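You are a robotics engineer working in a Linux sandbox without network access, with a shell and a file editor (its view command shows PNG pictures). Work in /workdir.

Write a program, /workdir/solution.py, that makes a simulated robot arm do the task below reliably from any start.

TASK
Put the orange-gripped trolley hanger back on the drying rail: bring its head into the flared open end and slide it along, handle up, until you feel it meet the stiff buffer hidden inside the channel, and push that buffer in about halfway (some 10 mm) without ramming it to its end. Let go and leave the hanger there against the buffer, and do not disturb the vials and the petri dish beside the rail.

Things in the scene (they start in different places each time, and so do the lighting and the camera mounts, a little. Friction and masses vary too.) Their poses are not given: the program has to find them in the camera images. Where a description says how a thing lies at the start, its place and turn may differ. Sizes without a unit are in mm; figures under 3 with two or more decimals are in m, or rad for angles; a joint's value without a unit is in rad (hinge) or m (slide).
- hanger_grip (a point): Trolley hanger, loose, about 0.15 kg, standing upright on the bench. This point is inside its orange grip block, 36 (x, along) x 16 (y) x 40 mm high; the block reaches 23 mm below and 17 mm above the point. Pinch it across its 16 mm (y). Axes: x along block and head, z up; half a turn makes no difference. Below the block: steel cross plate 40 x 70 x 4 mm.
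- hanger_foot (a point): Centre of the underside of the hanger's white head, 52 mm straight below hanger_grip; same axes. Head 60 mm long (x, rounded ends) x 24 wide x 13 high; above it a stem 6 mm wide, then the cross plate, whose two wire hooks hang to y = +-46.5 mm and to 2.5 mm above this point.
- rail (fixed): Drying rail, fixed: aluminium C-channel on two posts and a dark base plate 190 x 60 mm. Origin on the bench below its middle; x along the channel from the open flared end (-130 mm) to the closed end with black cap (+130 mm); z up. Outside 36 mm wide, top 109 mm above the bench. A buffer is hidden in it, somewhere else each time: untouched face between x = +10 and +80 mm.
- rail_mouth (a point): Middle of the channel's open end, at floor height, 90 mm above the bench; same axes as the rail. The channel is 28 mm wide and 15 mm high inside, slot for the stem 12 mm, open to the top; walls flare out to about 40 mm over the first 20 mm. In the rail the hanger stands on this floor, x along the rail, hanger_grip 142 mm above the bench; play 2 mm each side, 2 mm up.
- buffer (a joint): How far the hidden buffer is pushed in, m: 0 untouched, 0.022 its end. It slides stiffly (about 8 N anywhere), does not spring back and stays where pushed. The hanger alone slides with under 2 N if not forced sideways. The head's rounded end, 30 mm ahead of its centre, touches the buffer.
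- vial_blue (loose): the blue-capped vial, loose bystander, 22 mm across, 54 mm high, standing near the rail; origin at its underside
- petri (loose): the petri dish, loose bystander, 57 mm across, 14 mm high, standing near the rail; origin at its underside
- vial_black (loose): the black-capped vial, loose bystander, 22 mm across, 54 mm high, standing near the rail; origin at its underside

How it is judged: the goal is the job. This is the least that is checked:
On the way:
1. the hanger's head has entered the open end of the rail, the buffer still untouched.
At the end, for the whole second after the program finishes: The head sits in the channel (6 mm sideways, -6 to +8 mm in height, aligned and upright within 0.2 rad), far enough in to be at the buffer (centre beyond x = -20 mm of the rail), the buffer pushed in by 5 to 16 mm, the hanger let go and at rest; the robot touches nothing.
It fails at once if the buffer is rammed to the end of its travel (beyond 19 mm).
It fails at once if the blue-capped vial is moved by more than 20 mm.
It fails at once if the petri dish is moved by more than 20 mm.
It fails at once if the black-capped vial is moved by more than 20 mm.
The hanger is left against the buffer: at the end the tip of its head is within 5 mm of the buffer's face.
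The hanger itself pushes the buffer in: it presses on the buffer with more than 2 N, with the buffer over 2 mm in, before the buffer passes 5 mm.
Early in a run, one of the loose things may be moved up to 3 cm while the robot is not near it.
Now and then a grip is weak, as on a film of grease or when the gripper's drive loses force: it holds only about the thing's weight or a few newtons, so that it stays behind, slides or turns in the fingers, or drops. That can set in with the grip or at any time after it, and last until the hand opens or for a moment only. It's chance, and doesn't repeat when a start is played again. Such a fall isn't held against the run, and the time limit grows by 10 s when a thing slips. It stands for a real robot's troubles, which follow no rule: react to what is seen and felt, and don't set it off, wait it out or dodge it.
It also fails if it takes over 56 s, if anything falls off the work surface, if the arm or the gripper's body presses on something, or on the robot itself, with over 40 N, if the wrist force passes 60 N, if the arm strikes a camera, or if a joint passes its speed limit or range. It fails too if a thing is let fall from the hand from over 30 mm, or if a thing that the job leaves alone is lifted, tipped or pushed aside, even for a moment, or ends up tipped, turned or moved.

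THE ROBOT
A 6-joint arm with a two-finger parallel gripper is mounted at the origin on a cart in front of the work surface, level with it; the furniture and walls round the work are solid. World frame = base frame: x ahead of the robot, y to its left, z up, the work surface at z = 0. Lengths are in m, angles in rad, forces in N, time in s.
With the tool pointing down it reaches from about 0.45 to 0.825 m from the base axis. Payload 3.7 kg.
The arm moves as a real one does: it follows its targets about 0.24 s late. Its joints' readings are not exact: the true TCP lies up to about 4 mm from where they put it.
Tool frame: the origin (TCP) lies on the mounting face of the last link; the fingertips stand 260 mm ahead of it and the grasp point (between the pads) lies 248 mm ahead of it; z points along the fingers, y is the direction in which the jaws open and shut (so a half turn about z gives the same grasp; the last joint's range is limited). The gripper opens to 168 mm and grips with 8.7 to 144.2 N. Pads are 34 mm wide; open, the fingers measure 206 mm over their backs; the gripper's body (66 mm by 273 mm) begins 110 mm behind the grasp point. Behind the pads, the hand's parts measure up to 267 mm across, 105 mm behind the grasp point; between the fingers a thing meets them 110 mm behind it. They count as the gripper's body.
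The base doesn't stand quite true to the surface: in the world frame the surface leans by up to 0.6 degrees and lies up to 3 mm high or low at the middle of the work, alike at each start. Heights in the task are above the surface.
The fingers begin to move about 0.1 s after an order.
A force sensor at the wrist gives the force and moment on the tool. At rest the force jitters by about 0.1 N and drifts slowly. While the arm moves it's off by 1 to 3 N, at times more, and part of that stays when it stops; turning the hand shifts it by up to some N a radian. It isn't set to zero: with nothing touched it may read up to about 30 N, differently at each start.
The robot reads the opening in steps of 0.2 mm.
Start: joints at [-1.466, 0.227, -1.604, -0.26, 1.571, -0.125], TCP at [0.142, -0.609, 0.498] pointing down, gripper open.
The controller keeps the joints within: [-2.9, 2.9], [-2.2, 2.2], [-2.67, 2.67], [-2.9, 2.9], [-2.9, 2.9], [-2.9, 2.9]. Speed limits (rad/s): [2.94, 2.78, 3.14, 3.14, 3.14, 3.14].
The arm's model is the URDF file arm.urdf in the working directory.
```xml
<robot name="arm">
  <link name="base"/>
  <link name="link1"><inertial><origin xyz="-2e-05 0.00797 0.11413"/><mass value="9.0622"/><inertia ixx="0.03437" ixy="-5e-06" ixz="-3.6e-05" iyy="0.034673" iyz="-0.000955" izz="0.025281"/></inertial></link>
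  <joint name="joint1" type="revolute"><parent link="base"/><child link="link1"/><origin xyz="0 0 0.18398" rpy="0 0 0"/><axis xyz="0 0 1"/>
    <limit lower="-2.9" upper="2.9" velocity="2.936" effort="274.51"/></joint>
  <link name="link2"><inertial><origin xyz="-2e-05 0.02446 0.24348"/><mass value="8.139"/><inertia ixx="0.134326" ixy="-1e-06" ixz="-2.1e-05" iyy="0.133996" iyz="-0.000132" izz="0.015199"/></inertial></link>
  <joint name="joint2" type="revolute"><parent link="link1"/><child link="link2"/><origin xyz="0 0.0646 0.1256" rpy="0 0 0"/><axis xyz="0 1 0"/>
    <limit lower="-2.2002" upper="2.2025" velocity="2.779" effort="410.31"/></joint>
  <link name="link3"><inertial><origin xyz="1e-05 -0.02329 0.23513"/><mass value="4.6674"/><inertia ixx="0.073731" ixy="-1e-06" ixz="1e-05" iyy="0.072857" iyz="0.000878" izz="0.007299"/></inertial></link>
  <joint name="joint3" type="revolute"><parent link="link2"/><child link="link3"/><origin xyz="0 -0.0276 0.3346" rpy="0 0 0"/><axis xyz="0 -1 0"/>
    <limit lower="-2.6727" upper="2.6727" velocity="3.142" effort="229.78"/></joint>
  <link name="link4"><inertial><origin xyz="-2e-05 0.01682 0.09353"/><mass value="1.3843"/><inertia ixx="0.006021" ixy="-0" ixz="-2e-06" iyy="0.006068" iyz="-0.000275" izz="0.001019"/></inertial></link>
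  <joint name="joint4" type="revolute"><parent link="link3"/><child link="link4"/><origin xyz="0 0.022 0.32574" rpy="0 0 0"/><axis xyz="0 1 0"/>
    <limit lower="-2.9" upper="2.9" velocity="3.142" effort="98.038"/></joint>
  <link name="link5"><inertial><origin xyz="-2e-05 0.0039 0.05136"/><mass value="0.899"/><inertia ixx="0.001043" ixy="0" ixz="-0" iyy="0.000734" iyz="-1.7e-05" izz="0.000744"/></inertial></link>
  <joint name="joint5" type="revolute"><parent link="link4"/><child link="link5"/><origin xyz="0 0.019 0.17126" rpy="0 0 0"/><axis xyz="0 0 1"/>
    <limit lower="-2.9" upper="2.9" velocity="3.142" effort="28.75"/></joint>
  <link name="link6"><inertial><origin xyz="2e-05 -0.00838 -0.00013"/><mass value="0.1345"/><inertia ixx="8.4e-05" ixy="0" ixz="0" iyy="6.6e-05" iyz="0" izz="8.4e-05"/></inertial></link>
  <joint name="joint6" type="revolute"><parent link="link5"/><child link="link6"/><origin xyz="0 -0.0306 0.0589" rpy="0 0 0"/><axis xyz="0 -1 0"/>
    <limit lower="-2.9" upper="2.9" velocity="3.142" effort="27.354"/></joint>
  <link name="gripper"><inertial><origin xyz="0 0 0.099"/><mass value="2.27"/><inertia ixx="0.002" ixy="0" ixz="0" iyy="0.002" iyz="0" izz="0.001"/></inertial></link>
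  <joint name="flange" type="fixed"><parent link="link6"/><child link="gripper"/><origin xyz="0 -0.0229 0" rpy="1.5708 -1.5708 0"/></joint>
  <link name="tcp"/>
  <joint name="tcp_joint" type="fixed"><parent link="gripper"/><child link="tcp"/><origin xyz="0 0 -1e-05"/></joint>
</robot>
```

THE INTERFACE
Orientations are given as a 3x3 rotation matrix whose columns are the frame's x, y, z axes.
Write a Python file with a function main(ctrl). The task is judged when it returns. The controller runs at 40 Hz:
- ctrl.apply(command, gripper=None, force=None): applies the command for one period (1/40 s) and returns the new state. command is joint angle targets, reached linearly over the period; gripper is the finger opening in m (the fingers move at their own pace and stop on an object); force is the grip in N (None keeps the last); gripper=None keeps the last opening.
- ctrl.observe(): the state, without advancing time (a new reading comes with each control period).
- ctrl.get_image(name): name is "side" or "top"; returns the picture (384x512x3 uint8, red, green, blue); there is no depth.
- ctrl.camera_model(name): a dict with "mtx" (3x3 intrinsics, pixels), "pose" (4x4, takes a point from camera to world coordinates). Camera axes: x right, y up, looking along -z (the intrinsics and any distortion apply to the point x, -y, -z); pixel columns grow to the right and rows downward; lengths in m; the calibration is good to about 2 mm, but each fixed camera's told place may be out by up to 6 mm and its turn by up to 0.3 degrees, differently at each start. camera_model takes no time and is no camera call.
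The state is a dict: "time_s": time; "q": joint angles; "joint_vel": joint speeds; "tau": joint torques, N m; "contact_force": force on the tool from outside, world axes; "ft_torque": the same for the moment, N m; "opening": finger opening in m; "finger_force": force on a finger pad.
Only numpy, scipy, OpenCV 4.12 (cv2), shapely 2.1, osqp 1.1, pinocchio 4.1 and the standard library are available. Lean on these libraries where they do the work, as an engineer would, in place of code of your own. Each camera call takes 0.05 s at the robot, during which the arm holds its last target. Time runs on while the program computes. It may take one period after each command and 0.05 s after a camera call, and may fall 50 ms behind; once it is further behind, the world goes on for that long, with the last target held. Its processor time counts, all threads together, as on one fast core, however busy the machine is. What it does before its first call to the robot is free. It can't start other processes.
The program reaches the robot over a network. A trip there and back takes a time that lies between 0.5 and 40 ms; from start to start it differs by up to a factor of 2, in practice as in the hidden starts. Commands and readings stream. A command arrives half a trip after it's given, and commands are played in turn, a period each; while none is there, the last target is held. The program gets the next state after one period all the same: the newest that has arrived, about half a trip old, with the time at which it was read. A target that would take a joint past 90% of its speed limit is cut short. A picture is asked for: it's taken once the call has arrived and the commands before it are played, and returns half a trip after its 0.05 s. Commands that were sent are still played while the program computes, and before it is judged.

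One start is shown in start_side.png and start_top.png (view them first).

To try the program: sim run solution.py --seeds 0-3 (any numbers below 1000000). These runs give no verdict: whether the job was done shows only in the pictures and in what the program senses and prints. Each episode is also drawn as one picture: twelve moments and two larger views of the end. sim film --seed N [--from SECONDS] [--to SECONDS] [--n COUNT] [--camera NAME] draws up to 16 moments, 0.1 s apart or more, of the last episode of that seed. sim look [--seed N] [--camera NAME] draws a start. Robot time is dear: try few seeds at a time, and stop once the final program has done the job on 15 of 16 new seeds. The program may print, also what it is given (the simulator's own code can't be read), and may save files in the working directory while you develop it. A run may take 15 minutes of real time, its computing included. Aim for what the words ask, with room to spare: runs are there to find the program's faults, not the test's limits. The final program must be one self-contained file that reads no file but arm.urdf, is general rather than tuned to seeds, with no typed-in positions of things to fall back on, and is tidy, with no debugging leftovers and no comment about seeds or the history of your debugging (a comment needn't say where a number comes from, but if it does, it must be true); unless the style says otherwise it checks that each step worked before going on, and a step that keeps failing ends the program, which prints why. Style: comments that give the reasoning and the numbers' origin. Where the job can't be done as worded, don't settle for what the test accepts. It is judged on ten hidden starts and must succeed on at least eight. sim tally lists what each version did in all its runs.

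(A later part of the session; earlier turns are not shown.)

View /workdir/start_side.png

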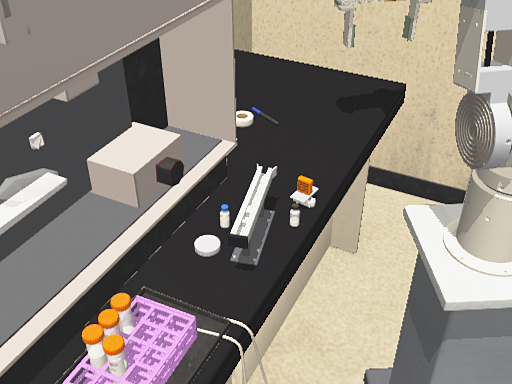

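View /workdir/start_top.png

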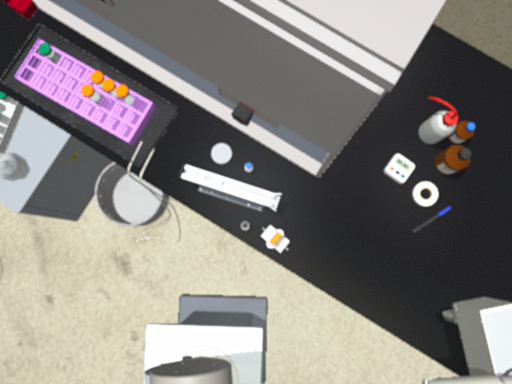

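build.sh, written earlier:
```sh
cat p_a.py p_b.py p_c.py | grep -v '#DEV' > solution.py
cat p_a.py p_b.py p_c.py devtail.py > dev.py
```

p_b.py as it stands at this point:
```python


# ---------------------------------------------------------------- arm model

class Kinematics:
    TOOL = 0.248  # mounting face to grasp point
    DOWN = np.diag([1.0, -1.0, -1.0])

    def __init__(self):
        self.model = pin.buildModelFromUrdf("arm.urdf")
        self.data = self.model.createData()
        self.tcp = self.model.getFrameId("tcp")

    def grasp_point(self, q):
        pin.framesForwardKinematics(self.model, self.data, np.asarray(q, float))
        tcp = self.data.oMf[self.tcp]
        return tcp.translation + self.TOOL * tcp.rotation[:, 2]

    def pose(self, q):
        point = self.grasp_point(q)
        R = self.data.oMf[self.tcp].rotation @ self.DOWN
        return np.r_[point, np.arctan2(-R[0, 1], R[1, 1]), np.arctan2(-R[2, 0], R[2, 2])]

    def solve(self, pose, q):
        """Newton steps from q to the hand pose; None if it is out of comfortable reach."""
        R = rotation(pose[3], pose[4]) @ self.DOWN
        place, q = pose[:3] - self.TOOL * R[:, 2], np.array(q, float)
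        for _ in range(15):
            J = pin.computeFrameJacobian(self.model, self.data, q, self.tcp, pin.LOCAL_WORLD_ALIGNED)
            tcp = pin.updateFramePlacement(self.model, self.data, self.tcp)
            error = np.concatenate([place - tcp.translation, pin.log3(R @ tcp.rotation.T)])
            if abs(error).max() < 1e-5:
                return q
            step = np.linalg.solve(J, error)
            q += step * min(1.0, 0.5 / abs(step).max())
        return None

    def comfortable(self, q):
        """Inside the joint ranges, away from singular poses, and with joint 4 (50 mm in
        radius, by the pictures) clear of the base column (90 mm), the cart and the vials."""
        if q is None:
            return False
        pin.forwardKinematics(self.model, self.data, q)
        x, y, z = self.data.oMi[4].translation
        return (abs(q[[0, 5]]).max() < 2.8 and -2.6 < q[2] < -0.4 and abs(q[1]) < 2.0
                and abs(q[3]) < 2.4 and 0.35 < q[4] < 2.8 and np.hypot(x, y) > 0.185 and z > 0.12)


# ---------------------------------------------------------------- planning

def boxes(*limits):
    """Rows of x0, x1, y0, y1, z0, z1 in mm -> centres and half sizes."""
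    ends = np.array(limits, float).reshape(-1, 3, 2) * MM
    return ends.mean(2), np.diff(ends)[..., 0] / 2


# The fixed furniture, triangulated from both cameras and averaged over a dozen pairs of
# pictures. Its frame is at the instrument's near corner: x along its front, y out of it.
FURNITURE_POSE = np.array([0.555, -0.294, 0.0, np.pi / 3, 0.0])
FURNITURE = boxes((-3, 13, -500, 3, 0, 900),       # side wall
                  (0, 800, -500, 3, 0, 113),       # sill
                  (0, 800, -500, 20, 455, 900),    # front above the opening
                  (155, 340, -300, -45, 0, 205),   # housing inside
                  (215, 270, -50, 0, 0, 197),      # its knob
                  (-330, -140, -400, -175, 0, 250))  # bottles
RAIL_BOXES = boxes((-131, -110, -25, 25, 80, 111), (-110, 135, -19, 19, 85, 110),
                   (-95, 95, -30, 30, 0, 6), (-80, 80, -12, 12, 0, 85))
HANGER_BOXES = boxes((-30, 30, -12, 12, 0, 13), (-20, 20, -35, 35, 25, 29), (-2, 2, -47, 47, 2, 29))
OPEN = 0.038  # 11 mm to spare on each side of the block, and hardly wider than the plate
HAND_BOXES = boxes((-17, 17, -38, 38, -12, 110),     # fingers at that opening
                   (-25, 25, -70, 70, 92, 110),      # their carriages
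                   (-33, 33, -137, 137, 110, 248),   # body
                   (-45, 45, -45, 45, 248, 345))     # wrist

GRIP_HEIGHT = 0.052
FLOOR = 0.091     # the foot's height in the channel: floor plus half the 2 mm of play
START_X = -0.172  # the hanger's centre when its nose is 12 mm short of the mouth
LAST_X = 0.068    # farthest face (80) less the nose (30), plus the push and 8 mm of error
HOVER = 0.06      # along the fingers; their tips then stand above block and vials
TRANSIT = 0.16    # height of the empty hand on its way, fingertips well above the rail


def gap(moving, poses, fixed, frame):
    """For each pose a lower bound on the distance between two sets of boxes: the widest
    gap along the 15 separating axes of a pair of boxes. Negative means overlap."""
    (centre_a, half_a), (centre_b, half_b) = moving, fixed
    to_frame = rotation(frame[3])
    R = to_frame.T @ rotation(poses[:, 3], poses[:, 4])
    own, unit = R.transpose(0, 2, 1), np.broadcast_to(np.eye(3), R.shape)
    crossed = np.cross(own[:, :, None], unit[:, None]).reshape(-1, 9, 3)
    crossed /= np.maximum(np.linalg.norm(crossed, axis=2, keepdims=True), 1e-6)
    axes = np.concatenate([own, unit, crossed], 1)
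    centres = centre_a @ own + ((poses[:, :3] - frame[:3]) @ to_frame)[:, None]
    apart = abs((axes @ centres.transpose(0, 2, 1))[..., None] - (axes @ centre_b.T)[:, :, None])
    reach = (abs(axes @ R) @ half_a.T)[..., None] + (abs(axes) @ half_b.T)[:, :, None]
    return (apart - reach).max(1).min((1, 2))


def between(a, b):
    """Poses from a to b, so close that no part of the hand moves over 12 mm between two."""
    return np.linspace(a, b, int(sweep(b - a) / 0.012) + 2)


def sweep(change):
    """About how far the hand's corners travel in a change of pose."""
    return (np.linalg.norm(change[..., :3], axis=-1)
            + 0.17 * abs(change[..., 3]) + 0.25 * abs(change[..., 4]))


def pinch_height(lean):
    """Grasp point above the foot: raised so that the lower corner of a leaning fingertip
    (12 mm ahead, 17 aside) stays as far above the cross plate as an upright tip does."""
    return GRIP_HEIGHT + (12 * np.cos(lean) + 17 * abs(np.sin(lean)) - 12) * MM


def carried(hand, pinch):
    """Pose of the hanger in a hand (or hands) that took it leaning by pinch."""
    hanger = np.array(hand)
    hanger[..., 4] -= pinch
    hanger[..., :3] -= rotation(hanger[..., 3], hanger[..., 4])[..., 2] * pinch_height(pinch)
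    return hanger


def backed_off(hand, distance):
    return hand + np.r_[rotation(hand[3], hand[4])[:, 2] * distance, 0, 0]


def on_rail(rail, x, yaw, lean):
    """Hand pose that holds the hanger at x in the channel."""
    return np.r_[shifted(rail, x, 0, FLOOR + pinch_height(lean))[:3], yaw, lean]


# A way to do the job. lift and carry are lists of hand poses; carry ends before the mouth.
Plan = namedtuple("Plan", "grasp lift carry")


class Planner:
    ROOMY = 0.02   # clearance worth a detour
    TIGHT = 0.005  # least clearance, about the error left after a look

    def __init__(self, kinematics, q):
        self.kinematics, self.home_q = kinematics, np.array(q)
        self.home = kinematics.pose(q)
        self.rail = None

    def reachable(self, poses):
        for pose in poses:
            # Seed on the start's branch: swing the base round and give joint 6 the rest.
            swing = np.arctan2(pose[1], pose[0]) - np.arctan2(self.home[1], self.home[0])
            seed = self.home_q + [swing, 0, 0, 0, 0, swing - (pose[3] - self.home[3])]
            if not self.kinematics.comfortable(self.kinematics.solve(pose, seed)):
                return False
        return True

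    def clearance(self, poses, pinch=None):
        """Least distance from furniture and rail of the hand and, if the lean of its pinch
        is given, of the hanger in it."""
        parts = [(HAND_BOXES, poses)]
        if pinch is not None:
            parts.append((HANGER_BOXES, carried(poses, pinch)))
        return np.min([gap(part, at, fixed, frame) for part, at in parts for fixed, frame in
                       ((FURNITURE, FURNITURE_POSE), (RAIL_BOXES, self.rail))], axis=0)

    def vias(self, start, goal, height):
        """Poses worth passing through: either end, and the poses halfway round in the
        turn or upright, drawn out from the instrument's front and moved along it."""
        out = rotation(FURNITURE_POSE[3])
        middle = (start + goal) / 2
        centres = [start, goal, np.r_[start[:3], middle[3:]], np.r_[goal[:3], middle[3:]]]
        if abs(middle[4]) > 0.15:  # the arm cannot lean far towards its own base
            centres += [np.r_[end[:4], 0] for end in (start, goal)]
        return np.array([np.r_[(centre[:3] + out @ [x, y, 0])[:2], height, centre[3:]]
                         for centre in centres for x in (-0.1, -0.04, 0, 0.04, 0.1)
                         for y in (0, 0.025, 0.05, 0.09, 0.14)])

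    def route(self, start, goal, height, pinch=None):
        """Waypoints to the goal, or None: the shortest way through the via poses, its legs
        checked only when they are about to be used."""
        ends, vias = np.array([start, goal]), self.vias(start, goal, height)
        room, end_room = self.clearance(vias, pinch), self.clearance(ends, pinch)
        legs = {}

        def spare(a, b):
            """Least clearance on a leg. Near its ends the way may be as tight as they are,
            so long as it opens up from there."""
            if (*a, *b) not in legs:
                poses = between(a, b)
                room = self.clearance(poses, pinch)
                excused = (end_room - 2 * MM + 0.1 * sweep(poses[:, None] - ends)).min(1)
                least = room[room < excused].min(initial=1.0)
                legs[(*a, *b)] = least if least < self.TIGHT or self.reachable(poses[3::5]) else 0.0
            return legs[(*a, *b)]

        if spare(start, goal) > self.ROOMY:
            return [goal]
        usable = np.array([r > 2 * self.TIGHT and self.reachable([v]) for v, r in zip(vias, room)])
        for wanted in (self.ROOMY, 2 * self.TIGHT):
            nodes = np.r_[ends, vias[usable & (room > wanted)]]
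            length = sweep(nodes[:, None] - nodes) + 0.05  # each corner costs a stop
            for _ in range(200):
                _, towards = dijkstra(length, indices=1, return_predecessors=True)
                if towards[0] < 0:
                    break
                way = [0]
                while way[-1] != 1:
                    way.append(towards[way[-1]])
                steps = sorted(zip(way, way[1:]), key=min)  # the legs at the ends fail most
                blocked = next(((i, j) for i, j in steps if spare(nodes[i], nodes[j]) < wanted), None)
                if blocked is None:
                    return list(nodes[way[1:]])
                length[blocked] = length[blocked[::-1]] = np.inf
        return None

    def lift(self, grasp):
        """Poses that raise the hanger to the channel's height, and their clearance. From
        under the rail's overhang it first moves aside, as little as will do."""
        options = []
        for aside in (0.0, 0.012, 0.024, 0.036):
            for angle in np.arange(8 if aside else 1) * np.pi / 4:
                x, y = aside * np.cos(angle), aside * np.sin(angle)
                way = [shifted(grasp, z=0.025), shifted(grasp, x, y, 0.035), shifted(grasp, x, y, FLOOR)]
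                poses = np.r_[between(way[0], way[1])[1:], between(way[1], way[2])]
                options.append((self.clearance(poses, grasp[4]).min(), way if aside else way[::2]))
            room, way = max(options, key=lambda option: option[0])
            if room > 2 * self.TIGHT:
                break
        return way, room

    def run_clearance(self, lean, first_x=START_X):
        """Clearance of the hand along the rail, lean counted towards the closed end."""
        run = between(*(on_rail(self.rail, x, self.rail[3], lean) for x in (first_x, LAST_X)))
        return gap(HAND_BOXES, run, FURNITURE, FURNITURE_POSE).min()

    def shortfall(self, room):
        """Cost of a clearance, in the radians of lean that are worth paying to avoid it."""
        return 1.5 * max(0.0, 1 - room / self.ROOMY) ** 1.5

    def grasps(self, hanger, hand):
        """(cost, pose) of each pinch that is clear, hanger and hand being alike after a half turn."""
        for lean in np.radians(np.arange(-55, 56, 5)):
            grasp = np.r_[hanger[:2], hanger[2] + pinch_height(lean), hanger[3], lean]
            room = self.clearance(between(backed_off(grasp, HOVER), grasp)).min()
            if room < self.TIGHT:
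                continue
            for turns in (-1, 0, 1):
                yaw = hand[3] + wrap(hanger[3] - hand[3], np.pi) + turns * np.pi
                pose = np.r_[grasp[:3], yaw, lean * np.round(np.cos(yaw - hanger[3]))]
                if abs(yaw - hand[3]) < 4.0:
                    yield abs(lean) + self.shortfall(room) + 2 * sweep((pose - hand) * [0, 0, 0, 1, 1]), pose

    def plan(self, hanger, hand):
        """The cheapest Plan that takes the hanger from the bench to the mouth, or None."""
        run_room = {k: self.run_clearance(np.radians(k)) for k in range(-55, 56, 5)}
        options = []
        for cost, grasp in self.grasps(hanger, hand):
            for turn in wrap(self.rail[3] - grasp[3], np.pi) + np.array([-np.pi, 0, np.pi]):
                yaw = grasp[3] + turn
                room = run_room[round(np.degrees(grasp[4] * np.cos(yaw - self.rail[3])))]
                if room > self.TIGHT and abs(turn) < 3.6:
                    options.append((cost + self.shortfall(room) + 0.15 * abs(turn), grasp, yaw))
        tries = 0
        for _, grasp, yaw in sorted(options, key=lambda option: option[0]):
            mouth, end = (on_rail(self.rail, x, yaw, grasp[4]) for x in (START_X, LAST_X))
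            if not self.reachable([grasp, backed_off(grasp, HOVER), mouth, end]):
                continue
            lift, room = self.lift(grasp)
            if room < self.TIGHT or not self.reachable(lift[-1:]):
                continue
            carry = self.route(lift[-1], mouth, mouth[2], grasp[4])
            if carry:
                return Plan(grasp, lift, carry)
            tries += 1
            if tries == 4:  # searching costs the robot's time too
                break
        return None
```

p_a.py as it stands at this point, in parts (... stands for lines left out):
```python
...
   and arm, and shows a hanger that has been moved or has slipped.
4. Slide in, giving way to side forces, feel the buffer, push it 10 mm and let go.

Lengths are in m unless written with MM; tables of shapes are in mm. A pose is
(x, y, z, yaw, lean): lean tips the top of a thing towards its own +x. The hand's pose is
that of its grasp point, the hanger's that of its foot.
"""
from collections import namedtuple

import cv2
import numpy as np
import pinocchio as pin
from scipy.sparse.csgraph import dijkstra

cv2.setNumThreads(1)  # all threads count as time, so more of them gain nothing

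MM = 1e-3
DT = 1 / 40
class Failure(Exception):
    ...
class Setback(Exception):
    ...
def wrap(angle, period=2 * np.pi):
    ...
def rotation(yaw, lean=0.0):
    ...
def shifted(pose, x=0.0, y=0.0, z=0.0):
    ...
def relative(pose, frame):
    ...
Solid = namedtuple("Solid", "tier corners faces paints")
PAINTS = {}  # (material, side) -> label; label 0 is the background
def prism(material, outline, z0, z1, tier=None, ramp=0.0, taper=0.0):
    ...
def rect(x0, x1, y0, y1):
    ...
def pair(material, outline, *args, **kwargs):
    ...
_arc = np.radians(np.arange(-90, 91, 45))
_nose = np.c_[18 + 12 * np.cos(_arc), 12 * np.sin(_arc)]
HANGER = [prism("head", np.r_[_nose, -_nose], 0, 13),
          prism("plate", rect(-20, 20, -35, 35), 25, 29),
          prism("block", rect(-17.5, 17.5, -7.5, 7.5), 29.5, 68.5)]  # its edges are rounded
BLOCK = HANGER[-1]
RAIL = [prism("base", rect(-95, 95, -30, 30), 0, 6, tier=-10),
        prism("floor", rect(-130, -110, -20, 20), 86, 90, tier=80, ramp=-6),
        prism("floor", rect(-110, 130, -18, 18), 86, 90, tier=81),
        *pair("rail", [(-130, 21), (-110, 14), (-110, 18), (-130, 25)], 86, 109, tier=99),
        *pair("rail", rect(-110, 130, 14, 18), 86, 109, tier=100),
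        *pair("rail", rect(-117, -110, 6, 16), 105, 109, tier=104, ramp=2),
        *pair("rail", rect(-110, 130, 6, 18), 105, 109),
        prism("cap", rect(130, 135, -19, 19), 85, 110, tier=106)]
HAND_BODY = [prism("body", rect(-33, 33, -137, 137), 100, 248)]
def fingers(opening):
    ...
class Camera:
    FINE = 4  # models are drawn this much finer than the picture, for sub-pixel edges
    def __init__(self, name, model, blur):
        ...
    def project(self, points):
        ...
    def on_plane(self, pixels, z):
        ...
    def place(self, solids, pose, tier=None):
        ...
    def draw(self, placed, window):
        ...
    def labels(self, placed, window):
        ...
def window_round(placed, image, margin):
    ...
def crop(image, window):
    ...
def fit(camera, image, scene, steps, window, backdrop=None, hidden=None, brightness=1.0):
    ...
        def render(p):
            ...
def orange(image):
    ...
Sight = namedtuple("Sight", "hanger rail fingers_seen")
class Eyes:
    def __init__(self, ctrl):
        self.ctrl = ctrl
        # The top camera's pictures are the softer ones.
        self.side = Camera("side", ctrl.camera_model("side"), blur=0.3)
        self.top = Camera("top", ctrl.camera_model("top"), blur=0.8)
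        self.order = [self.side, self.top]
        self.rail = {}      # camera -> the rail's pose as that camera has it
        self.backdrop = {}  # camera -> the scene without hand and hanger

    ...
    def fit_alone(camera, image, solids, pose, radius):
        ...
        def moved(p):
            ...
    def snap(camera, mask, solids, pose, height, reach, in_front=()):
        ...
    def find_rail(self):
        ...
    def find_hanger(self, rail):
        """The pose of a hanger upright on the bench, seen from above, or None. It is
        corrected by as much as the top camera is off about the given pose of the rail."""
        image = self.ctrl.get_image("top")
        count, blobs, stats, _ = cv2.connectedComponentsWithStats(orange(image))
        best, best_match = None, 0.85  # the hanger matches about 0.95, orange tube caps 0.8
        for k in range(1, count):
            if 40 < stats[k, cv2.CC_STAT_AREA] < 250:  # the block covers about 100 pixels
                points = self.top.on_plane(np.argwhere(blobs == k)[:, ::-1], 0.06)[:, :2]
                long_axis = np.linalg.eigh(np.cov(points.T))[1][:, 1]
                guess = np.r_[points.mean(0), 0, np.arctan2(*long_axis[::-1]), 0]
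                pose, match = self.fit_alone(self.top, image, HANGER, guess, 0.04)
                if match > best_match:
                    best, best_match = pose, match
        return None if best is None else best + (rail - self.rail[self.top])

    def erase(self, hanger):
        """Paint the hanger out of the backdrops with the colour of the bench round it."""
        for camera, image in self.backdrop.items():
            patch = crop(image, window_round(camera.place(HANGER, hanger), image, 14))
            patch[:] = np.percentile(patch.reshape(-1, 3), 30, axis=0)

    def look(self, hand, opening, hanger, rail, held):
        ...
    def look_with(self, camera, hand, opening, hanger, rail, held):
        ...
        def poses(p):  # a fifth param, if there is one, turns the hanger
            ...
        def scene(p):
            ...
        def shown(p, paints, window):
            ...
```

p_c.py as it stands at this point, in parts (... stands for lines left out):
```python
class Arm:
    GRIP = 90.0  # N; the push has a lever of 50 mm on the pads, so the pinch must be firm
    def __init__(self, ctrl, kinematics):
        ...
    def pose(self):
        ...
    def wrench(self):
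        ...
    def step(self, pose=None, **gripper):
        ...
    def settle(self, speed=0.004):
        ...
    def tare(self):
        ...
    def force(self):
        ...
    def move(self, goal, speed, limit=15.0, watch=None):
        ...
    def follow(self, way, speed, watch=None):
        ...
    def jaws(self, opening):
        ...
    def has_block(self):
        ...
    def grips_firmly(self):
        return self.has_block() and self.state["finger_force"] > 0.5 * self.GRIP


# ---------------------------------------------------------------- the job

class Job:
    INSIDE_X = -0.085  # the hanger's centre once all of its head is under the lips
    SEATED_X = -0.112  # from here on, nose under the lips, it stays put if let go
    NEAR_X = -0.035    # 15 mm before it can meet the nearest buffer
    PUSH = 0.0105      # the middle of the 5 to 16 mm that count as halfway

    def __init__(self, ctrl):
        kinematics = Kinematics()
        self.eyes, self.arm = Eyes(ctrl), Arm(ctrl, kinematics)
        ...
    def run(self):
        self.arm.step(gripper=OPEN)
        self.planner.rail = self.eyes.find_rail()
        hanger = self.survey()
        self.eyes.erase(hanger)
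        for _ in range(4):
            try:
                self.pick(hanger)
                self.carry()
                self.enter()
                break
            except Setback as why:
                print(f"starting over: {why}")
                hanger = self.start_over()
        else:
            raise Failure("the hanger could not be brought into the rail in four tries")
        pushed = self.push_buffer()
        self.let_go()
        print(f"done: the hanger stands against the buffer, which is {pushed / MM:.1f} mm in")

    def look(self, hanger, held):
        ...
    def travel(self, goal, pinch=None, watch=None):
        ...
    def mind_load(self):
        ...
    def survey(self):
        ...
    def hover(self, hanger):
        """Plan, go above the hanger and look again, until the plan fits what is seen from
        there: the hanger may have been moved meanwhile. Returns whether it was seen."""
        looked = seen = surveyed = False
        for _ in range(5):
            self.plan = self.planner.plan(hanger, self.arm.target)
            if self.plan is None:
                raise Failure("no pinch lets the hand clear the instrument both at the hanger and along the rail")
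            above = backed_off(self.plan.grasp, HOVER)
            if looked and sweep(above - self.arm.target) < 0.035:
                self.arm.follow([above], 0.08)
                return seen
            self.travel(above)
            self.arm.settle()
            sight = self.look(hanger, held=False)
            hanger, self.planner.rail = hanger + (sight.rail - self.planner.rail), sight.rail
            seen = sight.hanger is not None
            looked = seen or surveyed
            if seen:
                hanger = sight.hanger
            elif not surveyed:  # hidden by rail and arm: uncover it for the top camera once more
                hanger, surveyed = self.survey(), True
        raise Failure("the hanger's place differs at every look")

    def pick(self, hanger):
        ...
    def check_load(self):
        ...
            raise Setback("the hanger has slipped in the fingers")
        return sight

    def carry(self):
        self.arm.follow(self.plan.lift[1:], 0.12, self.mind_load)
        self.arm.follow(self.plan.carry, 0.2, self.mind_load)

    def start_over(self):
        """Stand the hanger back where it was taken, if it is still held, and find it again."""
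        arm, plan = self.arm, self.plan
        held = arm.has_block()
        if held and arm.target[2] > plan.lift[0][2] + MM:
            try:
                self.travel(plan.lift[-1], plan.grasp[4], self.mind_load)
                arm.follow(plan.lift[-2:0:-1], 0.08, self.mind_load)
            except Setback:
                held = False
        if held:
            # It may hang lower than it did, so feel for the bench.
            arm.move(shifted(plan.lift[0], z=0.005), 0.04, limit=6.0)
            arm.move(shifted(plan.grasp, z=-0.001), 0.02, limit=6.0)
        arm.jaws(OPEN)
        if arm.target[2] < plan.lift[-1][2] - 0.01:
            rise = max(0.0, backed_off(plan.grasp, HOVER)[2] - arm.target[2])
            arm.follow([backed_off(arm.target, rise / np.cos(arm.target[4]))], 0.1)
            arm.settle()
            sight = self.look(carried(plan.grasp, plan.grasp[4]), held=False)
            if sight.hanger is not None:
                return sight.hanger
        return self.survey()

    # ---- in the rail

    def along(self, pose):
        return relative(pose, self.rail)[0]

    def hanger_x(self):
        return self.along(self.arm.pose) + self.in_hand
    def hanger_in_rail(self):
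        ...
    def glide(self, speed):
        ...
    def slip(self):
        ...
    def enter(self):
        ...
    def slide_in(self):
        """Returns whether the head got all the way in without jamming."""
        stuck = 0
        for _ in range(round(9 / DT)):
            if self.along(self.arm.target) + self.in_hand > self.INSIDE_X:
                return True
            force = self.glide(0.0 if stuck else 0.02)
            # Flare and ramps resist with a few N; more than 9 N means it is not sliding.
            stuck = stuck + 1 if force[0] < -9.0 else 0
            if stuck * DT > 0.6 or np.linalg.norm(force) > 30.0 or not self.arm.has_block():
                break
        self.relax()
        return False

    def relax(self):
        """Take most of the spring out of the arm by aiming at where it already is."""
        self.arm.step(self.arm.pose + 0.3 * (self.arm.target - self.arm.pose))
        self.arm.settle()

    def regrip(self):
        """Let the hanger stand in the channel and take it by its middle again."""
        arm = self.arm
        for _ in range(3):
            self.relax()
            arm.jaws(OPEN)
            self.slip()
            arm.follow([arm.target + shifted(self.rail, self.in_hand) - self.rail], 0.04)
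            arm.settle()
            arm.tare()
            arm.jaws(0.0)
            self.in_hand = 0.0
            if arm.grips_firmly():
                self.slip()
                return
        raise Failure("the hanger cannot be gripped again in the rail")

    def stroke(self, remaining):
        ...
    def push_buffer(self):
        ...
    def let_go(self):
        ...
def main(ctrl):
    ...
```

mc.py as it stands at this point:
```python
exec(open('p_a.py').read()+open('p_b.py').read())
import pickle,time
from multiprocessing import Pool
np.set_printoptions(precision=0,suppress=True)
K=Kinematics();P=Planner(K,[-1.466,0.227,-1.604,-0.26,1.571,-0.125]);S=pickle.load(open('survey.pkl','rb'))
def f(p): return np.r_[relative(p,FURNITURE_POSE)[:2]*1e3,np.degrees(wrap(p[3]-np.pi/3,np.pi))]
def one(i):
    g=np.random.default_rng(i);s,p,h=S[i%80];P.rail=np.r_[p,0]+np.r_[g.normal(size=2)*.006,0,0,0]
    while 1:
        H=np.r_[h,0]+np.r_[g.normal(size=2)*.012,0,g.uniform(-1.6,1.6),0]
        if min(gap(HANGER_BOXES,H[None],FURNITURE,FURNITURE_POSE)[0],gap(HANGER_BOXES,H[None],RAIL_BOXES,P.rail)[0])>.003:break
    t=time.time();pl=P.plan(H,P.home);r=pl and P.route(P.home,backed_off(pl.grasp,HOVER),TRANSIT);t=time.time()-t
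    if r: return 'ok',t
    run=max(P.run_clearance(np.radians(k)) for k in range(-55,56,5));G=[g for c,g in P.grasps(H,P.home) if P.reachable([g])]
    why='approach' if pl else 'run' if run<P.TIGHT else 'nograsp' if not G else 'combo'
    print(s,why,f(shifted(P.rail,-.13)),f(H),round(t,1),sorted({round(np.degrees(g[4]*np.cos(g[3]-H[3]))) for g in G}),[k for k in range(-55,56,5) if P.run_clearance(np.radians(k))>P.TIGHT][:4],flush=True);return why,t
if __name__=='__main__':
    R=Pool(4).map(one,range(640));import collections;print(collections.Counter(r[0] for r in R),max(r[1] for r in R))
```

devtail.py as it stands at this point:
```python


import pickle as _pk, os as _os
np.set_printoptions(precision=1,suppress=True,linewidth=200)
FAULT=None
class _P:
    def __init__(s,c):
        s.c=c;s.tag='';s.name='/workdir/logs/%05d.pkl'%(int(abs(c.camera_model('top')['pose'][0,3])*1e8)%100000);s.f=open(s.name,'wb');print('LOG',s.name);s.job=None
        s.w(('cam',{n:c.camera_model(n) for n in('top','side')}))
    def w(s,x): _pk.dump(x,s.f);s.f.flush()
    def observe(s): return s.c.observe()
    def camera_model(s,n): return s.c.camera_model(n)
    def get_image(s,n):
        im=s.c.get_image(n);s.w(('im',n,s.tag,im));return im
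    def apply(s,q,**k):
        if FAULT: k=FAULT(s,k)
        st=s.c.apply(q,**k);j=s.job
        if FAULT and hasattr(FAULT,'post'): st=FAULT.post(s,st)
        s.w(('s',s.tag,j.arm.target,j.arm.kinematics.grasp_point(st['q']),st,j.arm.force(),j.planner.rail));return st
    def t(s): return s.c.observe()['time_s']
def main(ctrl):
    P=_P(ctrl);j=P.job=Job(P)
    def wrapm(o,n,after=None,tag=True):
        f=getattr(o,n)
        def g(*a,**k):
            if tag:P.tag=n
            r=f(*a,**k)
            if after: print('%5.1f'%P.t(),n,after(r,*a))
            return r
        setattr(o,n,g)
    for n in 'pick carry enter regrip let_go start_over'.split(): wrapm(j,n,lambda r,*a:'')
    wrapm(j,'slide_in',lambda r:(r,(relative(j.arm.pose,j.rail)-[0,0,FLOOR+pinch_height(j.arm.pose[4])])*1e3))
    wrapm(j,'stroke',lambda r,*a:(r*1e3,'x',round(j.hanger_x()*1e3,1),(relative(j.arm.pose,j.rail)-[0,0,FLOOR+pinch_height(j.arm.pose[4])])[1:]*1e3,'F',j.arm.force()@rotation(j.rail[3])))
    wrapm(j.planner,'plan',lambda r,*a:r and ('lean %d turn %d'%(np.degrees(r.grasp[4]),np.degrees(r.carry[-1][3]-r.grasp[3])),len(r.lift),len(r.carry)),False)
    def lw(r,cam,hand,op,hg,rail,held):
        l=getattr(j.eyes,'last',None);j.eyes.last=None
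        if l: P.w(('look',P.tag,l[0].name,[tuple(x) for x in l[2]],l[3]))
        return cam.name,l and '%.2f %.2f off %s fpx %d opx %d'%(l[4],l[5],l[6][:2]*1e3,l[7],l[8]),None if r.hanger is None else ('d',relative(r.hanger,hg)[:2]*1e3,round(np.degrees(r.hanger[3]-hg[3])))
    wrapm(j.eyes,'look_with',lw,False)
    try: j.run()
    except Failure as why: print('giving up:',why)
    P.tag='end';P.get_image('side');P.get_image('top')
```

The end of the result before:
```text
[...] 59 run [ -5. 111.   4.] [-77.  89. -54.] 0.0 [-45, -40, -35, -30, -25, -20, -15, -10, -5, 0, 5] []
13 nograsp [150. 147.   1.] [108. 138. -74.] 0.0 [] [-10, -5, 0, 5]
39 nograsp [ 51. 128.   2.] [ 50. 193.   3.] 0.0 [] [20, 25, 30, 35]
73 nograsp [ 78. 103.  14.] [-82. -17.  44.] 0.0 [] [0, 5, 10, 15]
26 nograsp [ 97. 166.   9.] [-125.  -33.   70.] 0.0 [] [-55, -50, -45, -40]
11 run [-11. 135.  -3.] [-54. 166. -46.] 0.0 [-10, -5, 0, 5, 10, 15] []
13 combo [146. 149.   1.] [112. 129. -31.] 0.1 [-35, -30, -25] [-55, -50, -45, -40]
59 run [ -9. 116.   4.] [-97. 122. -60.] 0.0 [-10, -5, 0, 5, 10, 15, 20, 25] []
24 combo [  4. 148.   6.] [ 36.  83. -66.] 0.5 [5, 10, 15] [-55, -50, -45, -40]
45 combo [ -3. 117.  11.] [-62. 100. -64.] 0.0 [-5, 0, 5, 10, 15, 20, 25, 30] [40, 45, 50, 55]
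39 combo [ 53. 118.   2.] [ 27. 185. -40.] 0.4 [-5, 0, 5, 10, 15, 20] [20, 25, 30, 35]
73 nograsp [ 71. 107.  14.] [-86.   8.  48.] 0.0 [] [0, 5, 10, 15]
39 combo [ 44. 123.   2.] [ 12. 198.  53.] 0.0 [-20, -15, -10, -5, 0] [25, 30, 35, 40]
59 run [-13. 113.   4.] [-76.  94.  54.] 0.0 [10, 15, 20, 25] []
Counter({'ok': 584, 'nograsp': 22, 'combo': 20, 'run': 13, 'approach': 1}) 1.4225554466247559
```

```bash
cd /workdir; python - <<'E'
s=open('p_b.py').read()
s=s.replace('''LAST_X =''','''INSIDE_X = -0.085  # the same once all of its head is under the lips
LAST_X =''')
s=s.replace('''# A way to do the job. lift and carry are lists of hand poses; carry ends before the mouth.
Plan = namedtuple("Plan", "grasp lift carry")''','''# lift and carry are lists of hand poses. carry ends before the mouth, or, if parks is set,
# above a free spot where the hanger is put down to be taken with another lean.
Plan = namedtuple("Plan", "grasp lift carry parks")
LEANS = range(-60, 61, 5)  # degrees''')
a=s.index("    def run_clearance(");b=s.index("    def shortfall")
s=s[:a]+'''    def run_clearance(self, degrees, first_x, last_x):
        """Clearance of the hand along the rail, leaning towards the closed end by degrees."""
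        ends = (on_rail(self.rail, x, self.rail[3], np.radians(degrees)) for x in (first_x, last_x))
        return gap(HAND_BOXES, between(*ends), FURNITURE, FURNITURE_POSE).min()

    def lean_inside(self, degrees):
        """(cost, lean in degrees) for the way on from INSIDE_X, having entered with the given
        lean. A steep one, needed at the side wall, may be too low for the knob further on."""
        options = [(self.shortfall(self.run_clearance(degrees, INSIDE_X, LAST_X)), degrees)]
        if options[0][0] > 0.5:
            options += [(0.5 + 0.001 * k + self.shortfall(self.run_clearance(k, INSIDE_X, LAST_X)), k)
                        for k in range(0, degrees, 10)]
        return min(options)

'''+s[b:]
s=s.replace("        return 1.5 * max(0.0, 1 - room / self.ROOMY) ** 1.5","        return 1.5 * max(0.0, 1 - room / self.ROOMY) ** 1.5 if room > self.TIGHT else np.inf")
s=s.replace("np.radians(np.arange(-55, 56, 5))","np.radians(LEANS)")
a=s.index("    def plan(self")
s=s[:a]+'''    def cheapest(self, hanger, hand, goal, parks):
        """The cheapest Plan that brings the hanger into line with the rail, either end first.
        goal(yaw, lean) gives a cost and the hand's poses at the start and the end of what
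        follows the carry."""
        options = []
        for cost, grasp in self.grasps(hanger, hand):
            for turn in wrap(self.rail[3] - grasp[3], np.pi) + np.array([-np.pi, 0, np.pi]):
                if abs(turn) < 3.6:
                    extra, poses = goal(grasp[3] + turn, grasp[4])
                    if extra < np.inf:
                        options.append((cost + extra + 0.15 * abs(turn), grasp, poses))
        tries = 0
        for _, grasp, poses in sorted(options, key=lambda option: option[0]):
            above = backed_off(grasp, HOVER)
            if not self.reachable([grasp, above, *poses]):
                continue
            lift, room = self.lift(grasp)
            if room < self.TIGHT or not self.reachable(lift[-1:]):
                continue
            carry = self.route(lift[-1], poses[0], poses[0][2], grasp[4])
            if carry and self.route(hand, above, TRANSIT):
                return Plan(grasp, lift, carry, parks)
            tries += 1
            if tries == 4:  # searching costs the robot's time too
                break
        return None

    def plan(self, hanger, hand, is_free):
        """A Plan, straight to the mouth if there is one, or None. is_free(pose) tells
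        whether the bench is bare round a place."""
        costs = {k: self.shortfall(self.run_clearance(k, START_X, INSIDE_X)) for k in LEANS}
        costs = {k: cost + self.lean_inside(k)[0] for k, cost in costs.items() if cost < np.inf}

        def mouth(yaw, lean):
            cost = costs.get(round(np.degrees(lean * np.cos(yaw - self.rail[3]))), np.inf)
            return cost, [on_rail(self.rail, x, yaw, lean) for x in (START_X, LAST_X)]

        direct = self.cheapest(hanger, hand, mouth, parks=False)
        if direct:
            return direct
        # Beside the instrument, 0.16 m out from its front, the hand can lean any way it needs.
        for x, y in product((-0.15, -0.21, -0.27, -0.33), (0.16, 0.12)):
            spot = np.r_[shifted(FURNITURE_POSE, x, y)[:3], self.rail[3], 0]

            def park(yaw, lean):
                down = np.r_[spot[:2], pinch_height(lean), yaw, lean]
                poses = np.array([shifted(down, z=FLOOR), down, backed_off(down, HOVER)])
                return self.shortfall(self.clearance(poses).min()), poses

            if is_free(spot) and self.cheapest(spot, self.home, mouth, parks=False):
                return self.cheapest(hanger, hand, park, parks=True)
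        return None
'''
open('p_b.py','w').write(s)

s=open('p_a.py').read()
s=s.replace("from collections import namedtuple\n","from collections import namedtuple\nfrom itertools import product\n")
s=s.replace('''        image = self.ctrl.get_image("top")
        count''','''        image = self.overview = self.ctrl.get_image("top")
        count''').replace("        self.rail = {}  ","        self.overview = None  # the last picture from above with the arm out of the way\n        self.rail = {}  ")
s=s.replace('''    def erase(''','''    def is_free(self, place):
        """Whether the overview shows only dark, even bench within 70 mm of the place: the
        hanger's 47 mm and a margin."""
        turn = np.linspace(0, 2 * np.pi, 24)
        rim = self.top.project(place[:3] + 0.07 * np.c_[np.cos(turn), np.sin(turn), 0 * turn])
        disc = cv2.fillConvexPoly(np.zeros(self.overview.shape[:2], np.uint8), np.int32(rim), 1)
        grey = self.overview.max(2)[disc > 0]
        return grey.size > 0 and grey.max() < min(np.median(grey) + 45, 150)

    def erase(''')
open('p_a.py','w').write(s)

s=open('p_c.py').read()
s=s.replace("    INSIDE_X = -0.085  # the hanger's centre once all of its head is under the lips\n","").replace("self.INSIDE_X","INSIDE_X").replace("# from here on, nose under","# with its centre past here, nose under")
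s=s.replace("self.planner.plan(hanger, self.arm.target)","self.planner.plan(hanger, self.arm.target, self.eyes.is_free)")
s=s.replace('''                self.carry()
                self.enter()
                break
''','''                self.carry()
                if self.plan.parks:
                    hanger = self.put_down([], shifted(self.plan.carry[-1], z=-FLOOR))
                    continue
                self.enter()
                break
''')
s=s.replace('''        pushed = self.push_buffer()
''','''        self.clear_knob()
        pushed = self.push_buffer()
''')
a=s.index("    def start_over(");b=s.index("    # ---- in the rail")
s=s[:a]+'''    def put_down(self, way, stand):
        """Go down the given way to the hand pose at which the hanger stands on the bench,
        let go and draw back. Returns the hanger's pose."""
        arm = self.arm
        arm.follow(way, 0.08)
        if arm.has_block():
            # It may hang up to 29 mm lower than it did, so feel for the bench from there on.
            if arm.target[2] > stand[2] + 0.031:
                arm.follow([shifted(stand, z=0.03)], 0.1)
            arm.move(shifted(stand, z=-0.002), 0.02, limit=5.0)
        arm.jaws(OPEN)
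        rise = backed_off(stand, HOVER)[2] - arm.target[2]
        if rise > 0:
            arm.follow([backed_off(arm.target, rise / np.cos(stand[4]))], 0.1)
        arm.settle()
        sight = self.look(carried(stand, stand[4]), held=False)
        return self.survey() if sight.hanger is None else sight.hanger

    def start_over(self):
        """Stand the hanger back where it was taken, if it is still held, and find it again."""
        arm, plan = self.arm, self.plan
        if arm.target[2] < plan.lift[-1][2] - 0.01:  # still on the way up
            return self.put_down([], plan.grasp)
        try:
            self.mind_load()
            self.travel(plan.lift[-1], plan.grasp[4], self.mind_load)
        except Setback:
            arm.jaws(OPEN)
            return self.survey()
        return self.put_down(plan.lift[-2:0:-1], plan.grasp)

'''+s[b:]
s=s.replace('''    def regrip(self):
        """Let the hanger stand in the channel and take it by its middle again."""
        arm = self.arm
''','''    def clear_knob(self):
        """Take the hanger with less lean if the rest of the way calls for it."""
        sign = round(np.cos(self.arm.target[3] - self.rail[3]))
        now = round(np.degrees(sign * self.arm.target[4]))
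        _, then = self.planner.lean_inside(now)
        if then != now:
            self.regrip(sign * np.radians(then))

    def regrip(self, lean=None):
        """Let the hanger stand in the channel and take it by its middle again."""
        arm = self.arm
        lean = arm.target[4] if lean is None else lean
''').replace('''            arm.follow([arm.target + shifted(self.rail, self.in_hand) - self.rail], 0.04)
''','''            goal = arm.target + shifted(self.rail, self.in_hand) - self.rail
            goal[2] += pinch_height(lean) - pinch_height(goal[4])
            arm.follow([np.r_[goal[:4], lean]], 0.12)
''')
open('p_c.py','w').write(s)
s=open('mc.py').read()
s=s.replace("pl=P.plan(H,P.home);r=pl and P.route(P.home,backed_off(pl.grasp,HOVER),TRANSIT)","r=pl=P.plan(H,P.home,lambda p:np.hypot(*(p-H)[:2])>.115)").replace("return 'ok',t","return 'park' if pl.parks else 'ok',t").replace("P.run_clearance(np.radians(k))","P.run_clearance(k,START_X,INSIDE_X)")
open('mc.py','w').write(s)
s=open('devtail.py').read()
s=s.replace("len(r.carry))","len(r.carry),r.parks)").replace("let_go start_over","let_go start_over put_down")
open('devtail.py','w').write(s)
E
OMP_NUM_THREADS=1 python mc.py; sh build.sh;  sim run dev.py --seeds 11,17,59 | cut -c1-190
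```

```text
46 nograsp [ -2. 149.   8.] [-24.  95. -73.] 0.1 [] [-55, -50, -45, -40]
53 nograsp [136.  98.  13.] [-4. 45. 54.] 0.1 [] [-5, 0, 5, 10]
54 nograsp [ 37. 163.   7.] [ -6. 189. -82.] 0.1 [] [-55, -50, -45, -40]
13 nograsp [145. 146.   1.] [120. 138.  73.] 0.1 [] [-10, -5, 0, 5]
13 nograsp [135. 135.   1.] [113. 137. -34.] 0.1 [] [-10, -5, 0, 5]
35 nograsp [ 6. 75. 13.] [-39.  46.  49.] 0.3 [] [40, 45, 50, 55]
13 nograsp [145. 153.   1.] [132. 150. -46.] 0.1 [] [-55, -50, -45, -40]
26 nograsp [ 95. 168.   9.] [-102.  -31.   80.] 0.1 [] [-55, -50, -45, -40]
28 nograsp [143. 156.  -2.] [105. 123. -71.] 0.1 [] [-55, -50, -45, -40]
23 nograsp [129. 205.  -1.] [-115.  -35.   69.] 0.1 [] [-55, -50, -45, -40]
35 nograsp [19. 94. 13.] [-48.  26.  32.] 0.1 [] [30, 35, 40, 45]
71 nograsp [140. 147.   8.] [-45.  17.  46.] 0.1 [] [-15, -10, -5, 0]
73 nograsp [87. 95. 14.] [-67. -13.  46.] 0.1 [] [0, 5, 10, 15]
78 nograsp [ 58. 135.  12.] [ 36. 189.  20.] 0.1 [] [5, 10, 15, 20]
13 nograsp [154. 165.   1.] [113. 160. -51.] 0.1 [] [-55, -50, -45, -40]
22 combo [-11. 156.   8.] [-21. 113.   4.] 0.6 [-60, -55, -50, -45, -40] [-55, -50, -45, -40]
23 nograsp [129. 193.  -1.] [-108.  -18.   67.] 0.1 [] [-55, -50, -45, -40]
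26 nograsp [101. 169.   9.] [-122.  -35.   61.] 0.1 [] [-55, -50, -45, -40]
73 nograsp [ 78. 103.  14.] [-82. -17.  44.] 0.1 [] [0, 5, 10, 15]
39 nograsp [ 51. 128.   2.] [ 50. 193.   3.] 0.2 [] [20, 25, 30, 35]
13 combo [146. 149.   1.] [112. 129. -31.] 0.2 [-35, -30, -25] [-55, -50, -45, -40]
73 nograsp [ 71. 107.  14.] [-86.   8.  48.] 0.1 [] [0, 5, 10, 15]
24 combo [  4. 148.   6.] [ 36.  83. -66.] 1.4 [5, 10, 15] [-55, -50, -45, -40]
13 nograsp [150. 147.   1.] [108. 138. -74.] 0.1 [] [-10, -5, 0, 5]
26 nograsp [ 97. 166.   9.] [-125.  -33.   70.] 0.0 [] [-55, -50, -45, -40]
Counter({'ok': 586, 'park': 29, 'nograsp': 22, 'combo': 3}) 3.602538824081421
seed 11: ran (40.12 s, 1.3 s of it while the program computed)
  peaks (forces smoothed over 0.04 s; joint_speed as a share of its limit): {'wrist_N': 20.48, 'joint_speed': 0.53}
  printed:
    LOG /workdir/logs/91347.pkl
      1.0 plan ('lean 0 turn -84', 3, 1, True)
      3.5 look_with ('side', '0.92 0.84 off [ 7.2 -0.6] fpx 773 opx 200', ('d', array([-3.9,  0.7]), -1))
      3.7 plan ('lean 0 turn -83', 3, 1, True)
      6.7 look_with ('side', '0.92 0.82 off [ 8.2 -1.7] fpx 535 opx 60', ('d', array([-1.7, -2.9]), 0))
      6.7 pick 
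      9.8 carry 
     13.9 look_with ('side', '0.96 0.81 off [ 8.  -2.1] fpx 744 opx 138', ('d', array([-0.2,  0.9]), 0))
     13.9 put_down 
     14.0 plan ('lean -59 turn 0', 2, 2, False)
     16.5 look_with ('side', '0.92 0.00 off [ 7.2 -0.6] fpx 0 opx 0', None)
     16.6 look_with ('top', '0.96 0.77 off [-10.8  -3.5] fpx 610 opx 94', ('d', array([-5.2, -1.3]), 0))
     16.7 plan ('lean -59 turn 0', 2, 2, False)
     19.8 look_with ('top', '0.97 0.80 off [-11.7  -3.6] fpx 556 opx 82', ('d', array([-0.8, -0.3]), 0))
     19.8 pick 
     22.2 carry 
     22.8 look_with ('top', '0.96 0.87 off [-10.8  -3.2] fpx 663 opx 77', ('d', array([ 0.1, -0.3]), 0))
     27.8 slide_in (True, array([-89.5,  -0. ,  -0. ]))
     28.2 look_with ('top', '0.97 0.87 off [-10.6  -3.9] fpx 674 opx 77', ('d', array([ 0.2, -0.7]), 0))
     28.2 enter 
     29.0 look_with ('top', '0.97 0.73 off [-10.2  -4.5] fpx 687 opx 85', ('d', array([-0.6, -1.4]), 0))
     31.5 look_with ('top', '0.94 0.69 off [-10.8  -3.2] fpx 160 opx 69', ('d', array([-1.1, -0.4]), 0))
     31.5 look_with ('side', '0.92 0.82 off [ 6.5 -4.3] fpx 634 opx 87', ('d', array([2. , 0.2]), 0))
     31.5 regrip 
     35.4 stroke (array([78.8,  2.6,  2.4]), 'x', np.float64(-6.4), array([-0.1, -0. ]), 'F', array([-8.6,  0. , -1. ]))
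     35.6 look_with ('side', '0.88 0.85 off [ 6.1 -3.3] fpx 651 opx 87', ('d', array([3.9, 1.8]), 0))
     36.9 stroke (array([7.6, 7.6, 7.6]), 'x', np.float64(0.4), array([-0.1, -0. ]), 'F', array([-8.7,  0.3, -1.7]))
     37.0 look_with ('side', '0.88 0.87 off [ 6.  -2.3] fpx 651 opx 91', ('d', array([3.8, 2.5]), 0))
     38.7 look_with ('side', '0.92 0.60 off [ 6.4 -4.1] fpx 792 opx 154', ('d', array([ 2. , -0.3]), -2))
     38.7 let_go 
    done: the hanger stands against the buffer, which is 10.2 mm in
seed 17: ran (25.24 s, 1.27 s of it while the program computed)
  peaks (forces smoothed over 0.04 s; joint_speed as a share of its limit): {'wrist_N': 7.11, 'joint_speed': 0.57}
  printed:
    LOG /workdir/logs/66588.pkl
      0.8 plan ('lean -29 turn -77', 2, 1, False)
      3.7 look_with ('side', '0.96 0.89 off [ 0.6 -4.9] fpx 68 opx 199', ('d', array([-5.3,  3.2]), -5))
      3.9 look_with ('top', '0.98 0.75 off [-0.6  4.9] fpx 145 opx 76', ('d', array([-0.9, -0.2]), -2))
      3.9 plan ('lean -35 turn -72', 2, 1, False)
      4.8 look_with ('side', '0.96 0.81 off [ 0.6 -4.9] fpx 26 opx 195', ('d', array([-1.1,  1.3]), 1))
      4.9 look_with ('top', '0.98 0.76 off [-0.6  4.9] fpx 221 opx 72', ('d', array([ 4.8, -3. ]), 3))
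      4.9 plan ('lean -35 turn -73', 2, 1, False)
      8.1 look_with ('side', '0.92 0.81 off [ 0.6 -4.9] fpx 13 opx 58', ('d', array([  1.8, -12. ]), 0))
      8.2 look_with ('top', '0.98 0.59 off [-0.6  4.9] fpx 198 opx 75', ('d', array([-4.4, -6. ]), 0))
    starting over: the hanger has slipped in the fingers
     11.6 look_with ('side', '0.94 0.76 off [ 0.6 -4.9] fpx 16 opx 165', ('d', array([  1.9, -11.7]), -4))
     11.7 look_with ('top', '0.97 0.67 off [-0.6  4.9] fpx 232 opx 80', ('d', array([-4.1, -7.5]), 0))
     11.7 put_down 
     11.7 start_over 
     11.7 plan ('lean -35 turn -69', 2, 1, False)
     12.5 look_with ('side', '0.96 0.78 off [ 0.6 -4.9] fpx 31 opx 191', ('d', array([ 0., -0.]), 0))
     12.6 look_with ('top', '0.98 0.74 off [-0.6  4.9] fpx 218 opx 74', ('d', array([-6.3,  4. ]), 3))
     12.6 plan ('lean -35 turn -69', 2, 1, False)
     15.8 look_with ('side', '0.89 0.84 off [ 0.6 -4.9] fpx 36 opx 62', ('d', array([  1.6, -11.9]), 0))
     15.9 look_with ('top', '0.98 0.62 off [-0.6  4.9] fpx 193 opx 71', ('d', array([-5. , -6.5]), 0))
    starting over: the hanger has slipped in the fingers
     19.2 look_with ('side', '0.95 0.71 off [ 0.6 -4.9] fpx 35 opx 164', ('d', array([  2.1, -10.6]), -2))
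     19.3 look_with ('top', '0.97 0.68 off [-0.6  4.9] fpx 226 opx 79', ('d', array([-4.4, -6.3]), 0))
     19.3 put_down 
     19.3 start_over 
     19.4 plan ('lean 29 turn -67', 3, 3, False)
     23.7 look_with ('side', '0.96 0.89 off [ -6.7 -13.2] fpx 959 opx 199', ('d', array([-3.1, 12. ]), -1))
     23.8 plan None
    giving up: no pinch lets the hand clear the instrument both at the hanger and along the rail
seed 59: ran (41.59 s, 4.11 s of it while the program computed)
  peaks (forces smoothed over 0.04 s; joint_speed as a share of its limit): {'wrist_N': 23.0, 'joint_speed': 0.53}
  printed:
    LOG /workdir/logs/51548.pkl
      2.1 plan ('lean 14 turn -27', 2, 1, True)
      4.5 look_with ('side', '0.96 0.69 off [-5.7 -0.5] fpx 699 opx 98', ('d', array([ 2.4, -8.1]), -3))
      6.3 plan ('lean 14 turn -24', 2, 1, True)
      9.2 look_with ('side', '0.95 0.92 off [-5.4  1.3] fpx 632 opx 108', ('d', array([ 1.3, -0. ]), 0))
      9.2 pick 
     11.1 carry 
     15.4 look_with ('side', '0.95 0.82 off [-5.8  1.6] fpx 686 opx 131', ('d', array([2.1, 0.3]), 0))
     15.4 put_down 
     15.7 plan ('lean -55 turn 0', 2, 2, False)
     17.6 look_with ('side', '0.86 0.71 off [-5.7 -0.5] fpx 0 opx 27', ('d', array([0.2, 1.3]), 2))
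     17.7 look_with ('top', '0.98 0.63 off [-6.9 -8.1] fpx 507 opx 75', ('d', array([-5.5, -1.4]), 1))
     17.8 plan ('lean -55 turn 0', 2, 2, False)
     20.9 look_with ('top', '0.97 0.80 off [-7.8 -8.9] fpx 460 opx 77', ('d', array([-1.6, -0.2]), 0))
     20.9 pick 
     23.3 carry 
     23.9 look_with ('top', '0.96 0.80 off [-6.6 -9.3] fpx 594 opx 67', ('d', array([-1.6, -1. ]), 0))
     28.8 slide_in (True, array([-91.5,  -0. ,  -0. ]))
     29.2 look_with ('top', '0.96 0.81 off [ -6.7 -10.4] fpx 621 opx 63', ('d', array([-0.4, -1.2]), 0))
     29.2 enter 
     30.0 look_with ('top', '0.98 0.58 off [-6.4 -9.6] fpx 619 opx 64', ('d', array([ 0.1, -1.7]), 1))
     32.7 look_with ('top', None, None)
     32.7 look_with ('side', '0.95 0.88 off [-5.3 -1.7] fpx 776 opx 101', ('d', array([ 3.3, -0.5]), 0))
     32.7 regrip 
     36.9 stroke (array([83. ,  2.5,  2.3]), 'x', np.float64(-2.4), array([-0.,  0.]), 'F', array([-8.6, -0. , -0.7]))
     37.1 look_with ('side', '0.93 0.89 off [-4.8 -2.6] fpx 834 opx 108', ('d', array([ 3.6, -0.5]), 0))
     38.4 stroke (array([7.8, 7.8, 7.8]), 'x', np.float64(5.2), array([0., 0.]), 'F', array([-8.6,  0.3, -0.6]))
     38.5 look_with ('side', '0.93 0.89 off [-4.6 -1.8] fpx 843 opx 107', ('d', array([ 4.1, -0.3]), 0))
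     40.1 look_with ('side', '0.95 0.86 off [-4.5 -2.3] fpx 943 opx 204', ('d', array([ 2.1, -1.4]), 0))
     40.1 let_go 
    done: the hanger stands against the buffer, which is 10.3 mm in
seed 11 drawn, picture: /workdir/pics/film_25_11.png
seed 17 drawn, picture: /workdir/pics/film_25_17.png
seed 59 drawn, picture: /workdir/pics/film_25_59.png
3 run
```

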